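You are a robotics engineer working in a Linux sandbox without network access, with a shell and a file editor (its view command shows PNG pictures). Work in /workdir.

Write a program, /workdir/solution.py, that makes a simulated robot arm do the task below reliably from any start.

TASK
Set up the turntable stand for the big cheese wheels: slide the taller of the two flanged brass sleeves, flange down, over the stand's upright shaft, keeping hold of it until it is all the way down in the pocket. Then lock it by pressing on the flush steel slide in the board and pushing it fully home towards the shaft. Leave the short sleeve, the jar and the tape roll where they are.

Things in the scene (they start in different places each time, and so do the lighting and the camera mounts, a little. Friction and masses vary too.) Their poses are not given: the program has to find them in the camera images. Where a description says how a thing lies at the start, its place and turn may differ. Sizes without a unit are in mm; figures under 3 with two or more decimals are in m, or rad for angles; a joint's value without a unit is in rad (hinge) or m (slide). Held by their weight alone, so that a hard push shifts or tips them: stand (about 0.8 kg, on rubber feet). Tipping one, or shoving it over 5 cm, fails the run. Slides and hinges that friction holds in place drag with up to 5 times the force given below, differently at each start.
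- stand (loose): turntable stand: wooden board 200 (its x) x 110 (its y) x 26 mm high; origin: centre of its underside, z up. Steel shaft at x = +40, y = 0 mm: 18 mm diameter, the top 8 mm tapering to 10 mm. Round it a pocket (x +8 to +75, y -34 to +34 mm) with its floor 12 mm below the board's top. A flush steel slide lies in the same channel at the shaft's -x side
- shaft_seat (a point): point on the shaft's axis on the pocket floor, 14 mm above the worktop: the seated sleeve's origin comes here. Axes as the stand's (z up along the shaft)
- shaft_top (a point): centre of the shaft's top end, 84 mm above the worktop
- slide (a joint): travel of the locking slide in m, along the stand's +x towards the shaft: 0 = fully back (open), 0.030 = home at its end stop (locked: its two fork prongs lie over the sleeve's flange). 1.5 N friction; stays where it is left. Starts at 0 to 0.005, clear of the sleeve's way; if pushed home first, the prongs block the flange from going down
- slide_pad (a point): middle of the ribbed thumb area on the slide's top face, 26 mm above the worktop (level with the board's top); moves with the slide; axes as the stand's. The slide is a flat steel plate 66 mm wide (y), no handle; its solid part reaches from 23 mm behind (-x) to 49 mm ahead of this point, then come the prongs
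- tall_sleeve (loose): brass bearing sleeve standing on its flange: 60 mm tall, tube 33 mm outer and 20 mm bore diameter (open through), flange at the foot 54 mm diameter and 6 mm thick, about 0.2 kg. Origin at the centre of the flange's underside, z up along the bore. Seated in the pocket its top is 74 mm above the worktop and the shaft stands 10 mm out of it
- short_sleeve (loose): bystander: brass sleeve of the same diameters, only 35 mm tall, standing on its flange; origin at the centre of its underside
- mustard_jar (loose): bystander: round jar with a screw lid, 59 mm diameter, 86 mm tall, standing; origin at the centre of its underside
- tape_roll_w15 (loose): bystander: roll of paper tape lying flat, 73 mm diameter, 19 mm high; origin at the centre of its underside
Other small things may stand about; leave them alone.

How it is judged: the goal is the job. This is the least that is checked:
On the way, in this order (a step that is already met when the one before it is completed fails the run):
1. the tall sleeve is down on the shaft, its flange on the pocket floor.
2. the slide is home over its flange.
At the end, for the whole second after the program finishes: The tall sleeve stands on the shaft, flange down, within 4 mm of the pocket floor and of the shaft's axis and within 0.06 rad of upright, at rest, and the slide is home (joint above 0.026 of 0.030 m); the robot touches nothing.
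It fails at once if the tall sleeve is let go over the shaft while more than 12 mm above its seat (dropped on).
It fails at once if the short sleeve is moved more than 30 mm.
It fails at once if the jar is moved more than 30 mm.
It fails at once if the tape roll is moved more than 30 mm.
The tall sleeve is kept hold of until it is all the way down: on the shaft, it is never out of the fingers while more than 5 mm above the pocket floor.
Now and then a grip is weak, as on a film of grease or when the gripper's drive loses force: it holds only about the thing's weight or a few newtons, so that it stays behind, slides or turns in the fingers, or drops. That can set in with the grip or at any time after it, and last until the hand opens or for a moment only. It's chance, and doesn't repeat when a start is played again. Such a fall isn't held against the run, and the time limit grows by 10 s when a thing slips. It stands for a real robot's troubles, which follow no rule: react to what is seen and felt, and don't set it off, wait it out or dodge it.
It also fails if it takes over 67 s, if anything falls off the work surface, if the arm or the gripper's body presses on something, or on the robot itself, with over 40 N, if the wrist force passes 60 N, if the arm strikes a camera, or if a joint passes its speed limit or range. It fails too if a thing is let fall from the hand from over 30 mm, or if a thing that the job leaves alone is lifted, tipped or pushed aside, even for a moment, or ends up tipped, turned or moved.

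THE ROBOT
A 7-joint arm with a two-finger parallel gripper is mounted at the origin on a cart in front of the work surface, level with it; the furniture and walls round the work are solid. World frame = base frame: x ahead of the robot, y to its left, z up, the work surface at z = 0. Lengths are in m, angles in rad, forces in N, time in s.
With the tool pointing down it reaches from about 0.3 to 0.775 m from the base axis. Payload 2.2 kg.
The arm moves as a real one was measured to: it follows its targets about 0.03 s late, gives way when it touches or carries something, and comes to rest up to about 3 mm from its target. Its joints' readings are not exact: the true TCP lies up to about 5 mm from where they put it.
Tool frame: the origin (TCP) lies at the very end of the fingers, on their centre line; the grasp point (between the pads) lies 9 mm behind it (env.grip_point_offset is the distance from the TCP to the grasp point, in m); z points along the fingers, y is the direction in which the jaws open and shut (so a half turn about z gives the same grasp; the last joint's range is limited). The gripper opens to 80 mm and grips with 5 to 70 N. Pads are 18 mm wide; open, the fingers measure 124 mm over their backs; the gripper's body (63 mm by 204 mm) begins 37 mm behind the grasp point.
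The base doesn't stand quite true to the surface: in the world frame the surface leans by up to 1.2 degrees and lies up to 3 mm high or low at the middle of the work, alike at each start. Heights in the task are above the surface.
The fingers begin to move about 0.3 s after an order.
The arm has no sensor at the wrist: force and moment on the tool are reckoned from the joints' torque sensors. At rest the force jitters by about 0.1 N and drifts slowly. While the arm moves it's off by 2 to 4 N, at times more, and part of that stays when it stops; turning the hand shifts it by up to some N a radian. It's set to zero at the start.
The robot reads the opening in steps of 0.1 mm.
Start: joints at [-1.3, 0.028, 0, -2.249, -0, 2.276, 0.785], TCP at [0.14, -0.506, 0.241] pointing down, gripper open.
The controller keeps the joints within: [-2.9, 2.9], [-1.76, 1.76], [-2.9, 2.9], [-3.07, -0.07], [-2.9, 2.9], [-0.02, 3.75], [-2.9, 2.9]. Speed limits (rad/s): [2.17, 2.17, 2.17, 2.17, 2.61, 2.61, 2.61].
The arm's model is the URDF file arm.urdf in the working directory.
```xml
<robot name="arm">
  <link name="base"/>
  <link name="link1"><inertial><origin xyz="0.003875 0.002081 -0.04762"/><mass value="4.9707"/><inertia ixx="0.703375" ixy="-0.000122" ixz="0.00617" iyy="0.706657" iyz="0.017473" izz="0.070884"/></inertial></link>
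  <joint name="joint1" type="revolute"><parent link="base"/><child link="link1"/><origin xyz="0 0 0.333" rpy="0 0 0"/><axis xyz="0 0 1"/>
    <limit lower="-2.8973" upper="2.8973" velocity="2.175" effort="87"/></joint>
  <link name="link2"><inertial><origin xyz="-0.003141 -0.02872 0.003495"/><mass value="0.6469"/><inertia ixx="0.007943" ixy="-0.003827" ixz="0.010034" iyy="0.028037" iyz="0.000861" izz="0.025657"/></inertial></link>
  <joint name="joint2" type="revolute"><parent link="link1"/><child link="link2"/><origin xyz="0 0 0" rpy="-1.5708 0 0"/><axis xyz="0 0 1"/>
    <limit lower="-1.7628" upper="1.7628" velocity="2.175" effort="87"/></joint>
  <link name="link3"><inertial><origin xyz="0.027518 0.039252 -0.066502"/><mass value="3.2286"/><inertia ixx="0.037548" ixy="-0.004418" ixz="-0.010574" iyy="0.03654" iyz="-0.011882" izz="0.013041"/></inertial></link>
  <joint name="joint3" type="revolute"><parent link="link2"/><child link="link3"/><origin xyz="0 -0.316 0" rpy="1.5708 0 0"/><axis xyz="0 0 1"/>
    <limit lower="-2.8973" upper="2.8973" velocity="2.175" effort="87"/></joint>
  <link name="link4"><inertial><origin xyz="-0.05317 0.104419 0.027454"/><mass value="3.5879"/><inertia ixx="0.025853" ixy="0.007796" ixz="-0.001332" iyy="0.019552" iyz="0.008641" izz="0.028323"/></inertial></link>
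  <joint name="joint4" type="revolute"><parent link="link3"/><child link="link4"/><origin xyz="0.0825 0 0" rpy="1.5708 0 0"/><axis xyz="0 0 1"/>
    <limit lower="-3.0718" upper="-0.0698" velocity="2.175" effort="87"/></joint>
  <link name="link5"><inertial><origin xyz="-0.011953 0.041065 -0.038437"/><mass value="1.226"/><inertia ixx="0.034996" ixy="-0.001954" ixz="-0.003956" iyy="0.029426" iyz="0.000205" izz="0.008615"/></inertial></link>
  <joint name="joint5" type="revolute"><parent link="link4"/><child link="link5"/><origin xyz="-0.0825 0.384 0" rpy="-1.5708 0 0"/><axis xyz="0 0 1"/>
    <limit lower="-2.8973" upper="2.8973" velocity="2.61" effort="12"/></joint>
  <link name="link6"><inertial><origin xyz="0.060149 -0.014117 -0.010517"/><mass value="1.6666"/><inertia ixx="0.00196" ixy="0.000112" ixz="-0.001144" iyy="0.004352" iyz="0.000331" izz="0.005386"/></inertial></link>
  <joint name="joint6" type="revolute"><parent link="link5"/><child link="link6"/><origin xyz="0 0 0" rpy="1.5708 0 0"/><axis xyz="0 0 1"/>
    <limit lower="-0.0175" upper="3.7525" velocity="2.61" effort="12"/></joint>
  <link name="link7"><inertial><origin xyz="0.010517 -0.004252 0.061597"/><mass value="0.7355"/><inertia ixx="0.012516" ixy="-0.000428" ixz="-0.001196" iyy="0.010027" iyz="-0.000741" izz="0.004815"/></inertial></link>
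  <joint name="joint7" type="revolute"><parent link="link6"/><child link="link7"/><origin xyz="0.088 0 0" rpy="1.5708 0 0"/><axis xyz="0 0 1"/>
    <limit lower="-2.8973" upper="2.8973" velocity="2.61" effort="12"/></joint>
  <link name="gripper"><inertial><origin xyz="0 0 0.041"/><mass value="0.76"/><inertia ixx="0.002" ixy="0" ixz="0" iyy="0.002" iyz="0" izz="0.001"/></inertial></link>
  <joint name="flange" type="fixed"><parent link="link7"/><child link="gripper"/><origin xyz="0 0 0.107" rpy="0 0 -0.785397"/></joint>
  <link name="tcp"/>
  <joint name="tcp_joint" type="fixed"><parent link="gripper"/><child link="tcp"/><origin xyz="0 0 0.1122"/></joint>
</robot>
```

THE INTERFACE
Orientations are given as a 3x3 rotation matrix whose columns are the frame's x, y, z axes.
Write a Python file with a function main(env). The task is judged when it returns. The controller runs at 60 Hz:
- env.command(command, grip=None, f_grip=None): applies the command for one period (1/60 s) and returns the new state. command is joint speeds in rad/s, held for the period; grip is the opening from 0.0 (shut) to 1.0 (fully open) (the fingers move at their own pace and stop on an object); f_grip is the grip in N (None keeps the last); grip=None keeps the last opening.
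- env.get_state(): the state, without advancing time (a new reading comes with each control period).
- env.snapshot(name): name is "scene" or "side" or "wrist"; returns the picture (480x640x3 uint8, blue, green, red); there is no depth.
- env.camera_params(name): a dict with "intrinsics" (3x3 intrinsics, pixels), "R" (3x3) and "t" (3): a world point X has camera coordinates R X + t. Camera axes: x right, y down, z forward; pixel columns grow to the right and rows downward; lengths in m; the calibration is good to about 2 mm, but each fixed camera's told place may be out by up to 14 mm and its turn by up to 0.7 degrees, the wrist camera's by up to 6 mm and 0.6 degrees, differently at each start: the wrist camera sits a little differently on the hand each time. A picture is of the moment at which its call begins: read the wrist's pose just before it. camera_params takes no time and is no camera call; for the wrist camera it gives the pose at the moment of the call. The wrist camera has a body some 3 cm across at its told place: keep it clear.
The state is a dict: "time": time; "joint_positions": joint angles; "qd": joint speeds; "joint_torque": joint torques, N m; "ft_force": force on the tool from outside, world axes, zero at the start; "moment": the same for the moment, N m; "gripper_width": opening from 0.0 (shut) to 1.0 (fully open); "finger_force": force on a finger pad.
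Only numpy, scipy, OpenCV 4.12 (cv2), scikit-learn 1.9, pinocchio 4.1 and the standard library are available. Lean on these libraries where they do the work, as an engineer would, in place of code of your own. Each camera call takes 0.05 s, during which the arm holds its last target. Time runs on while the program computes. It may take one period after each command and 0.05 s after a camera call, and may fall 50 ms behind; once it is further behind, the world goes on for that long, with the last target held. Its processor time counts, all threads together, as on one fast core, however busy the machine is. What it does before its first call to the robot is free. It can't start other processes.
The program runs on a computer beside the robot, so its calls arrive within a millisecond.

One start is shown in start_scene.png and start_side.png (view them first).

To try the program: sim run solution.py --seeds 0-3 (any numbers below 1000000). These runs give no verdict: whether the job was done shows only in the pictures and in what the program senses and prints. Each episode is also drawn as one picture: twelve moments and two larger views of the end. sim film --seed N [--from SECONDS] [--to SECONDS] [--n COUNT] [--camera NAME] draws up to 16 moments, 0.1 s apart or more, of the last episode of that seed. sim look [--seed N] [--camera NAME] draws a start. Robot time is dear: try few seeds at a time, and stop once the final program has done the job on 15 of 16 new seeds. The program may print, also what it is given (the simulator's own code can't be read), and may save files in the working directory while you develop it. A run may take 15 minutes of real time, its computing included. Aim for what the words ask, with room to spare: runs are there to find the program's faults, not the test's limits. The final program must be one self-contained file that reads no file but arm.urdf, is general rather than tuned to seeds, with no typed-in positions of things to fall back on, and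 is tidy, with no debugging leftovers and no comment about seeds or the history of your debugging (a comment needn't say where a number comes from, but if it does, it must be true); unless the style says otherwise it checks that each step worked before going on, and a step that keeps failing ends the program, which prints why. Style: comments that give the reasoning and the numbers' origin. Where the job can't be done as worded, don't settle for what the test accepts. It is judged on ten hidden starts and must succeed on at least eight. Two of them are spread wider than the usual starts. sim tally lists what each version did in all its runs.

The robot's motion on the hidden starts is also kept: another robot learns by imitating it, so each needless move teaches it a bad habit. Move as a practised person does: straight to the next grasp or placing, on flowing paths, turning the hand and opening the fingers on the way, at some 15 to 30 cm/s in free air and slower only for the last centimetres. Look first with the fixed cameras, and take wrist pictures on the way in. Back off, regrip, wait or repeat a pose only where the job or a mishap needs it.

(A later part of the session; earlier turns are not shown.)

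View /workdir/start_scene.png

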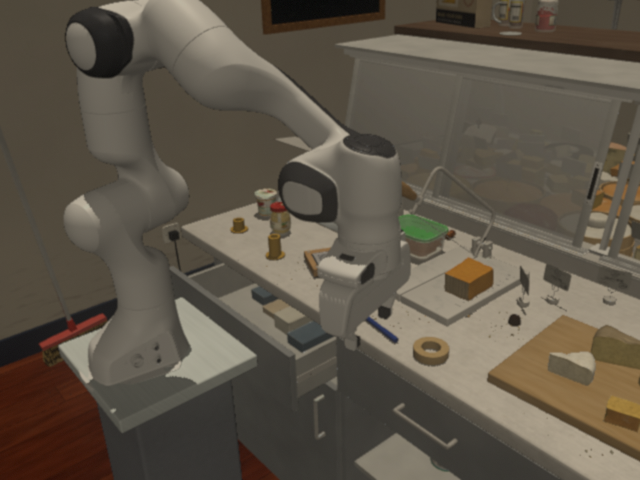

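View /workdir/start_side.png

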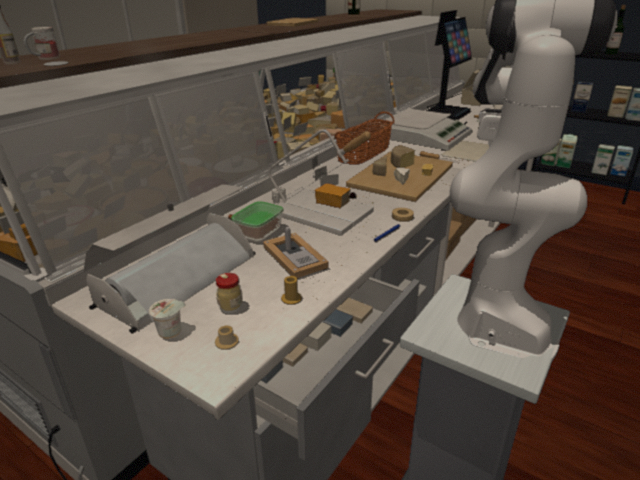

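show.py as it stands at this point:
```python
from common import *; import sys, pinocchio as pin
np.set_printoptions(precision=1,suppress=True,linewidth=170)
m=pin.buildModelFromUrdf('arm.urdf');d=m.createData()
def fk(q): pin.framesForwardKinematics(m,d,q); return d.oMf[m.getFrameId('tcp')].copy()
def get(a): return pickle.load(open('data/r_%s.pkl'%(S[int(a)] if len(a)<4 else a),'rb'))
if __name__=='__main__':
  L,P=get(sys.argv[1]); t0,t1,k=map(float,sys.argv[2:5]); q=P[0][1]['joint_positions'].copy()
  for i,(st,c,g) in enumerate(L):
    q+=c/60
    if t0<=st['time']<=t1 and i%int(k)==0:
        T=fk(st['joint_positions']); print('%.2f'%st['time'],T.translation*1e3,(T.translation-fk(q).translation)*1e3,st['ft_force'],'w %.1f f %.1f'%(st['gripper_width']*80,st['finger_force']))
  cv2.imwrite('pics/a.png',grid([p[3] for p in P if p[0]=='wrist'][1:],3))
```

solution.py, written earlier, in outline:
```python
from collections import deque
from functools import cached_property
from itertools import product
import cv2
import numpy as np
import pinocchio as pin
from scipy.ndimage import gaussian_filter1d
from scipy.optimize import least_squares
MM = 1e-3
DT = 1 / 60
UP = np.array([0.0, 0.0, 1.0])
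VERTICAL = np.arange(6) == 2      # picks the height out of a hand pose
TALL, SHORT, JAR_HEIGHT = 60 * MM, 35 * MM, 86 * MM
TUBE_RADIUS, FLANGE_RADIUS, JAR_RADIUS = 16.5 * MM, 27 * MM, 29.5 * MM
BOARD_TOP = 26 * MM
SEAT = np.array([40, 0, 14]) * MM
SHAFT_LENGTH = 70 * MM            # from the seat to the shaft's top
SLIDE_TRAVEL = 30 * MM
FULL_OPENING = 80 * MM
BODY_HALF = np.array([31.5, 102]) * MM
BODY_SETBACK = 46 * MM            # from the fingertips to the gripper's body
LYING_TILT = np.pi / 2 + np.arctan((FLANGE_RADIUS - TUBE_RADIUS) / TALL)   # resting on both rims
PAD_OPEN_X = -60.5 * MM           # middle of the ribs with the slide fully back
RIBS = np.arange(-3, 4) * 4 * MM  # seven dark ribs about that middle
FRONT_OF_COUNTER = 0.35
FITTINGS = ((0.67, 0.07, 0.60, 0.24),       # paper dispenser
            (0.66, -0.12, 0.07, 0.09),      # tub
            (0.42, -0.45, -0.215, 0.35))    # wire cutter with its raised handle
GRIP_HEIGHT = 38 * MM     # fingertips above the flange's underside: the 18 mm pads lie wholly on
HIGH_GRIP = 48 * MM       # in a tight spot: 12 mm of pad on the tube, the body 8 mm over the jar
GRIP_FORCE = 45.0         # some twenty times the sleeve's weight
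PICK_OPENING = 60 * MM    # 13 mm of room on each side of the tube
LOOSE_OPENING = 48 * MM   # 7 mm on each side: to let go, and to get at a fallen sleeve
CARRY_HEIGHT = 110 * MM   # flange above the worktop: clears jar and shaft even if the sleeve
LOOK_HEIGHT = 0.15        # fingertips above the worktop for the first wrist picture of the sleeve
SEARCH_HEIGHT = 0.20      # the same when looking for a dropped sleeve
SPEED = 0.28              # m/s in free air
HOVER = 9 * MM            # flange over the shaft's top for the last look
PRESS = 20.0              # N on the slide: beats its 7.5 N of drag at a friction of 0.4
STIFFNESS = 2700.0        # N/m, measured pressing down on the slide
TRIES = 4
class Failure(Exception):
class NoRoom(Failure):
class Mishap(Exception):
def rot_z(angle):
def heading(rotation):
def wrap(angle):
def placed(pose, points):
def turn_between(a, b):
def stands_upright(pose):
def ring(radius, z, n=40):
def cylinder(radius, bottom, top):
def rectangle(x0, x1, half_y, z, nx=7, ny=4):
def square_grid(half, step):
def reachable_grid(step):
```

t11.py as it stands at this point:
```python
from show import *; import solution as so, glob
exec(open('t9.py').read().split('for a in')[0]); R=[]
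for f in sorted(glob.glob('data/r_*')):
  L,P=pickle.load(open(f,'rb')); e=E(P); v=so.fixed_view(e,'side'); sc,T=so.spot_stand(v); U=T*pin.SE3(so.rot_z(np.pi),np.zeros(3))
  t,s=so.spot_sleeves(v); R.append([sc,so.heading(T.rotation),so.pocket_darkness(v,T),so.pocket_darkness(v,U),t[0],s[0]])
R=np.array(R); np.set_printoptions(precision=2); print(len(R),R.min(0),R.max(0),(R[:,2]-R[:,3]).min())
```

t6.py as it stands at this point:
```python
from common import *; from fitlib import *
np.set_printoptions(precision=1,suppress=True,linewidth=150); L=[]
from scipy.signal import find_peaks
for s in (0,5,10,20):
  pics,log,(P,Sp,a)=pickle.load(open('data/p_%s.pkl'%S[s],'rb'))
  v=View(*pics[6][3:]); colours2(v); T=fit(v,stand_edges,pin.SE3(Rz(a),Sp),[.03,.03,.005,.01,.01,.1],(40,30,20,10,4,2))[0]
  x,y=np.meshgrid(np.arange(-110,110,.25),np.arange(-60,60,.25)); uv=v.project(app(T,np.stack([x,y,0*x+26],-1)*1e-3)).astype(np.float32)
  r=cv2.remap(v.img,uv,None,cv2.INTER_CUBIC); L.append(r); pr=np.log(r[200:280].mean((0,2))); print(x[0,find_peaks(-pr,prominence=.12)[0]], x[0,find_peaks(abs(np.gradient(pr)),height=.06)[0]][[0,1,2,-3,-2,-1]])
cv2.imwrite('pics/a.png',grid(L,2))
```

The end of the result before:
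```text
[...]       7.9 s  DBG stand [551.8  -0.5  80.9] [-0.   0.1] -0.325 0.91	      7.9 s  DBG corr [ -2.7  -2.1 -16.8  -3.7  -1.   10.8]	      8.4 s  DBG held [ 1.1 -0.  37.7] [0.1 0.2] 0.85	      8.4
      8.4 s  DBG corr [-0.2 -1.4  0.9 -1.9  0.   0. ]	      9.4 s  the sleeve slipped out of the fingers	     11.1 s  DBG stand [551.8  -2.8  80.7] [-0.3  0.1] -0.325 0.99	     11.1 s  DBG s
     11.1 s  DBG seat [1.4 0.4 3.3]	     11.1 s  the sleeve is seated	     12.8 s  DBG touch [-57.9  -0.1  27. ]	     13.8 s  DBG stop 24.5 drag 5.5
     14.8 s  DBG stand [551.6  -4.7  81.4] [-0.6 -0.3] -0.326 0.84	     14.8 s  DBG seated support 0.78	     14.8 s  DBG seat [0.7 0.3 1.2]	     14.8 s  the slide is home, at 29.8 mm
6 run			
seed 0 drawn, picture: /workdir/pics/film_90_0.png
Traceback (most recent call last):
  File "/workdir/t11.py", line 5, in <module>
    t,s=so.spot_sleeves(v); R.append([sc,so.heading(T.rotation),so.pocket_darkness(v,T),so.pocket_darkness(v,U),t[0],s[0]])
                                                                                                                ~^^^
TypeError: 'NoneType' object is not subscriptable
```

```bash
cd /workdir; sed -i 's/t\[0\],s\[0\]/t[0] if t else 0,s[0] if s else 0/; s/^R=np.array(R);/R=np.array(R); print(np.sort(R[:,4])[:4].round(2),np.sort(R[:,5])[:4].round(2));/' t11.py; python t11.py && sim run solution.py --seeds 200-215 > /tmp/o2.txt && grep -v -e printed -e drawn /tmp/o2.txt | sed 's/peaks (forces.*limit)//; s/of it while the program//' | tr -s ' ' | tr '\n' ' ' | sed 's/seed /\nseed /g'; grep drawn /tmp/o2.txt | head -1
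```

```text
[0.  0.  0.8 0.9] [0.9 0.9 0.9 0.9]
38 [ 0.89 -0.56  0.19 -0.26  0.    0.91] [0.99 0.46 0.96 0.29 0.99 0.99] 0.2744584083557129

seed 200: ran (13.61 s, 0.38 s computed)  : {'wrist_N': 25.46, 'joint_speed': 0.35}  9.1 s the sleeve is seated  12.3 s the slide is home, at 29.8 mm 
seed 201: ran (15.48 s, 0.57 s computed)  : {'wrist_N': 24.97, 'joint_speed': 0.4}  11.0 s the sleeve is seated  14.1 s the slide is home, at 29.8 mm 
seed 202: ran (15.14 s, 0.53 s computed)  : {'wrist_N': 25.44, 'joint_speed': 0.35}  10.7 s the sleeve is seated  13.8 s the slide is home, at 30.0 mm 
seed 203: ran (15.04 s, 0.53 s computed)  : {'wrist_N': 25.9, 'joint_speed': 0.34}  10.6 s the sleeve is seated  13.7 s the slide is home, at 30.0 mm 
seed 204: ran (14.23 s, 0.28 s computed)  : {'wrist_N': 26.04, 'joint_speed': 0.34}  9.8 s the sleeve is seated  12.9 s the slide is home, at 30.0 mm 
seed 205: ran (15.32 s, 0.79 s computed)  : {'wrist_N': 24.87, 'joint_speed': 0.34}  10.8 s the sleeve is seated  14.0 s the slide is home, at 30.0 mm 
seed 206: ran (14.99 s, 0.39 s computed)  : {'wrist_N': 25.34, 'joint_speed': 0.42}  10.5 s the sleeve is seated  13.6 s the slide is home, at 30.0 mm 
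seed 207: ran (14.54 s, 0.36 s computed)  : {'wrist_N': 26.16, 'joint_speed': 0.39}  10.0 s the sleeve is seated  13.2 s the slide is home, at 29.8 mm 
seed 208: ran (14.35 s, 0.42 s computed)  : {'wrist_N': 26.19, 'joint_speed': 0.36}  10.0 s the sleeve is seated  13.0 s the slide is home, at 30.0 mm 
seed 209: ran (15.77 s, 0.36 s computed)  : {'wrist_N': 24.27, 'joint_speed': 0.39}  11.3 s the sleeve is seated  14.4 s the slide is home, at 30.0 mm 
seed 210: ran (14.31 s, 0.19 s computed)  : {'wrist_N': 26.07, 'joint_speed': 0.35}  9.8 s the sleeve is seated  13.0 s the slide is home, at 30.0 mm 
seed 211: ran (13.96 s, 0.44 s computed)  : {'wrist_N': 25.86, 'joint_speed': 0.35}  9.5 s the sleeve is seated  12.6 s the slide is home, at 30.0 mm 
seed 212: ran (15.05 s, 0.37 s computed)  : {'wrist_N': 24.05, 'joint_speed': 0.33}  10.5 s the sleeve is seated  13.7 s the slide is home, at 30.0 mm 
seed 213: ran (14.52 s, 0.58 s computed)  : {'wrist_N': 26.91, 'joint_speed': 0.35}  10.1 s the sleeve is seated  13.2 s the slide is home, at 30.0 mm 
seed 214: ran (14.23 s, 0.33 s computed)  : {'wrist_N': 25.23, 'joint_speed': 0.53}  9.8 s the sleeve is seated  12.9 s the slide is home, at 29.8 mm 
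seed 215: ran (13.86 s, 0.19 s computed)  : {'wrist_N': 23.95, 'joint_speed': 0.33}  9.2 s the sleeve is seated  12.5 s the slide is home, at 30.0 mm 16 run seed 200 drawn, picture: /workdir/pics/film_109_200.png
```

```bash
cd /workdir; cat > t12.py <<'E'
from show import *; import solution as so, glob
exec(open('t9.py').read().split('for a in')[0]); I=[]
for f in sorted(glob.glob('data/r_*')):
  L,P=pickle.load(open(f,'rb')); e=E(P); V=[so.fixed_view(e,n) for n in('side','scene')]; r=[so.spot_sleeves(v)[0] for v in V]
  if not r[0] or r[0][0]<.86:
    print(f,r,[[(round(float(s),2),p[:2]*1e3) for s,p in so.standing_matches(V[0],V[0].warm,so.sleeve_solids(h))[:3]] for h in(.06,.035)])
    I.append(cv2.resize(V[0].image[200:380,130:370],None,fx=2.5,fy=2.5))
cv2.imwrite('pics/b.png',grid(I,3))
cv2.imwrite('pics/a.png',grid([cv2.resize(np.hstack([im[675:,150:450],im[850:1075,680:980].repeat(2,0).repeat(2,1)]),None,fx=.53,fy=.53) for im in [cv2.imread('pics/film_109_%d.png'%s) for s in range(200,216)]],4))
E
python t12.py; sim tally solution.py | tail -8; grep -nE 'DBG|seed' solution.py
```

View /workdir/pics/a.png

View /workdir/pics/b.png

```text
data/r_04b6c5.pkl [None, (np.float32(0.9297804), array([0.5, 0.3, 0. ]))] [[(0.8, array([546., 292.])), (0.78, array([434., 244.])), (0.74, array([442., 236.]))], [(0.98, array([442., 236.])), (0.95, array([438., 240.])), (0.76, array([566., 276.]))]]
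data/r_884644.pkl [None, (np.float32(0.8934381), array([0.5, 0.2, 0. ]))] [[(0.77, array([466., 136.])), (0.74, array([474., 340.])), (0.64, array([578., 284.]))], [(0.97, array([474., 344.])), (0.84, array([482., 336.])), (0.77, array([ 446., -404.]))]]
data/r_f5af32.pkl [(np.float32(0.851134), array([0.4, 0.1, 0. ])), (np.float32(0.96878994), array([0.4, 0.1, 0. ]))] [[(0.85, array([422., 120.])), (0.82, array([434., 352.])), (0.66, array([ 250., -440.]))], [(0.98, array([438., 348.])), (0.82, array([422., 120.])), (0.68, array([ 462., -444.]))]]
version 4, calib.py: 3 runs, on seeds 1,8,20; peak wrist force 41 N, highest fall 0 mm, largest shift of a thing to be left alone 0 mm
version 5, calib.py: 3 runs, on seeds 2,9,20; peak wrist force 1 N, highest fall 0 mm, largest shift of a thing to be left alone 0 mm
version 6, dev.py: 27 runs, on seeds 0,3,5,10-12,14-15,21,100-115; peak wrist force 26 N, highest fall 0 mm, largest shift of a thing to be left alone 0 mm
version 7, fault.py: 19 runs, on seeds 0-2,4,6-9,13,16-17; peak wrist force 27 N, highest fall 84 mm, largest shift of a thing to be left alone 38 mm
version 8, probe.py: 2 runs, on seeds 6,20; peak wrist force 8 N, highest fall 0 mm, largest shift of a thing to be left alone 0 mm
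version 9, fault.py: 6 runs, on seeds 0,7,12,18,22-23; peak wrist force 32 N, highest fall 85 mm, largest shift of a thing to be left alone 0 mm
version 10, fault.py: 3 runs, on seeds 1,12,14; peak wrist force 26 N, highest fall 0 mm, largest shift of a thing to be left alone 0 mm
version 11, solution.py as it stands: 16 runs, on seeds 200-215; peak wrist force 27 N, highest fall 0 mm, largest shift of a thing to be left alone 0 mm
```

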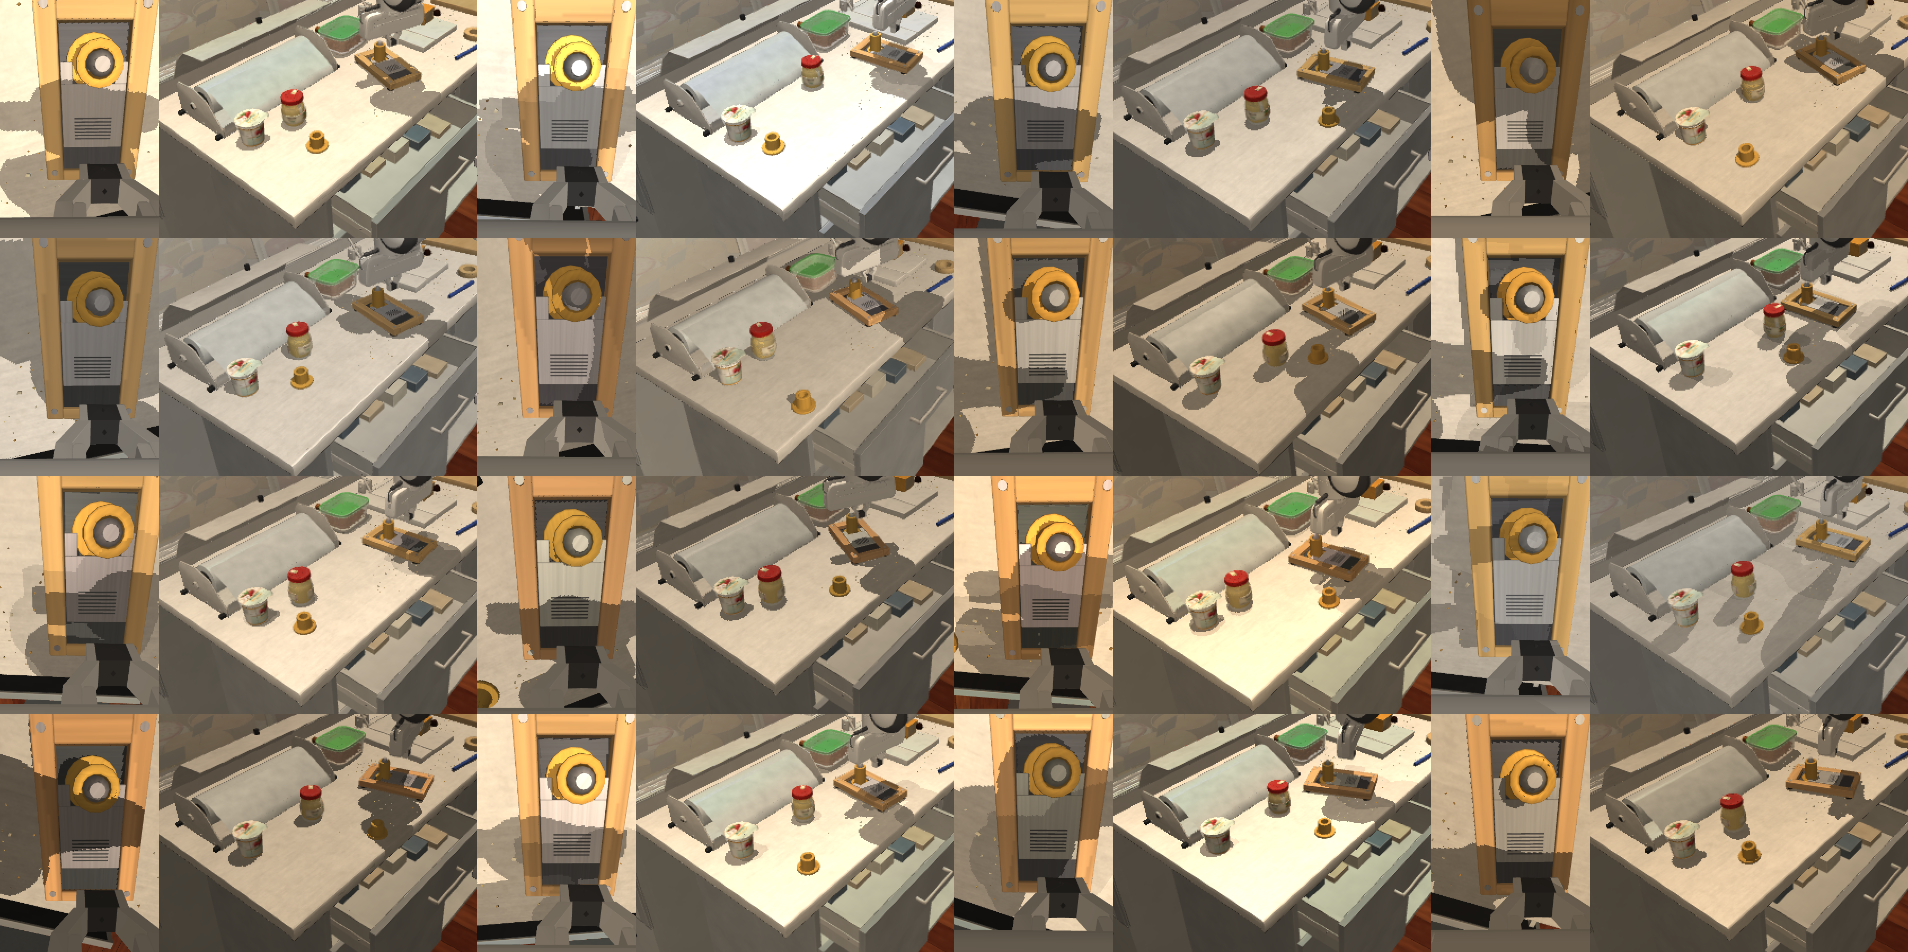

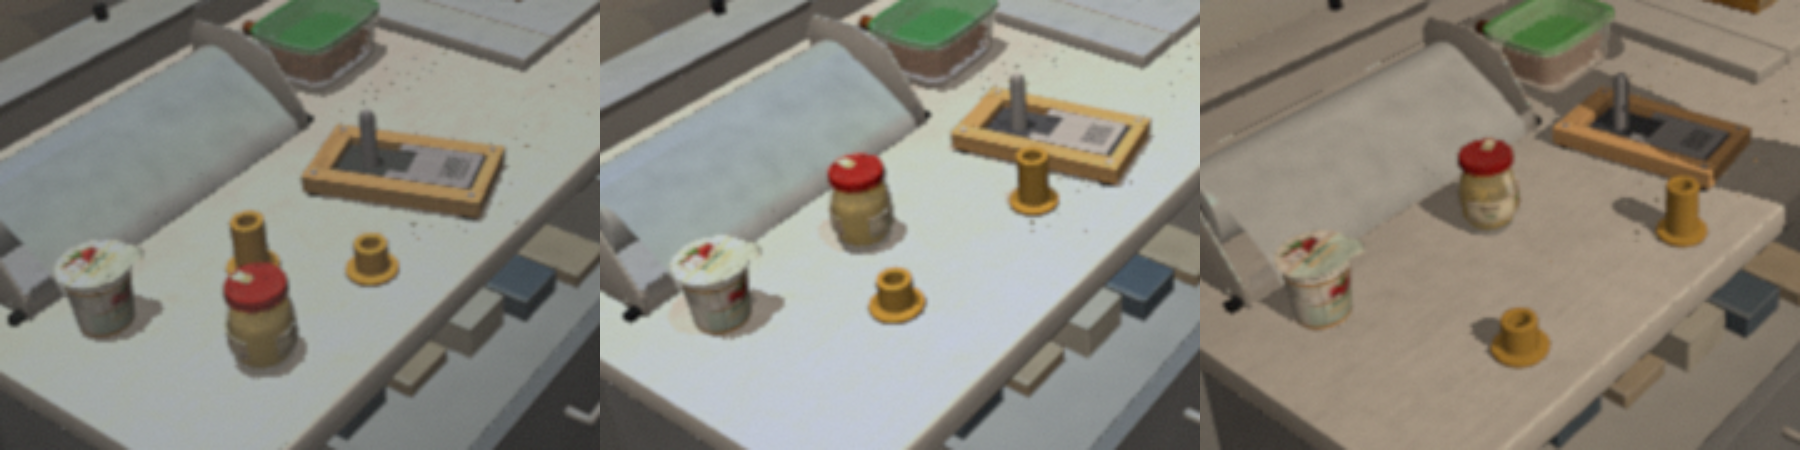

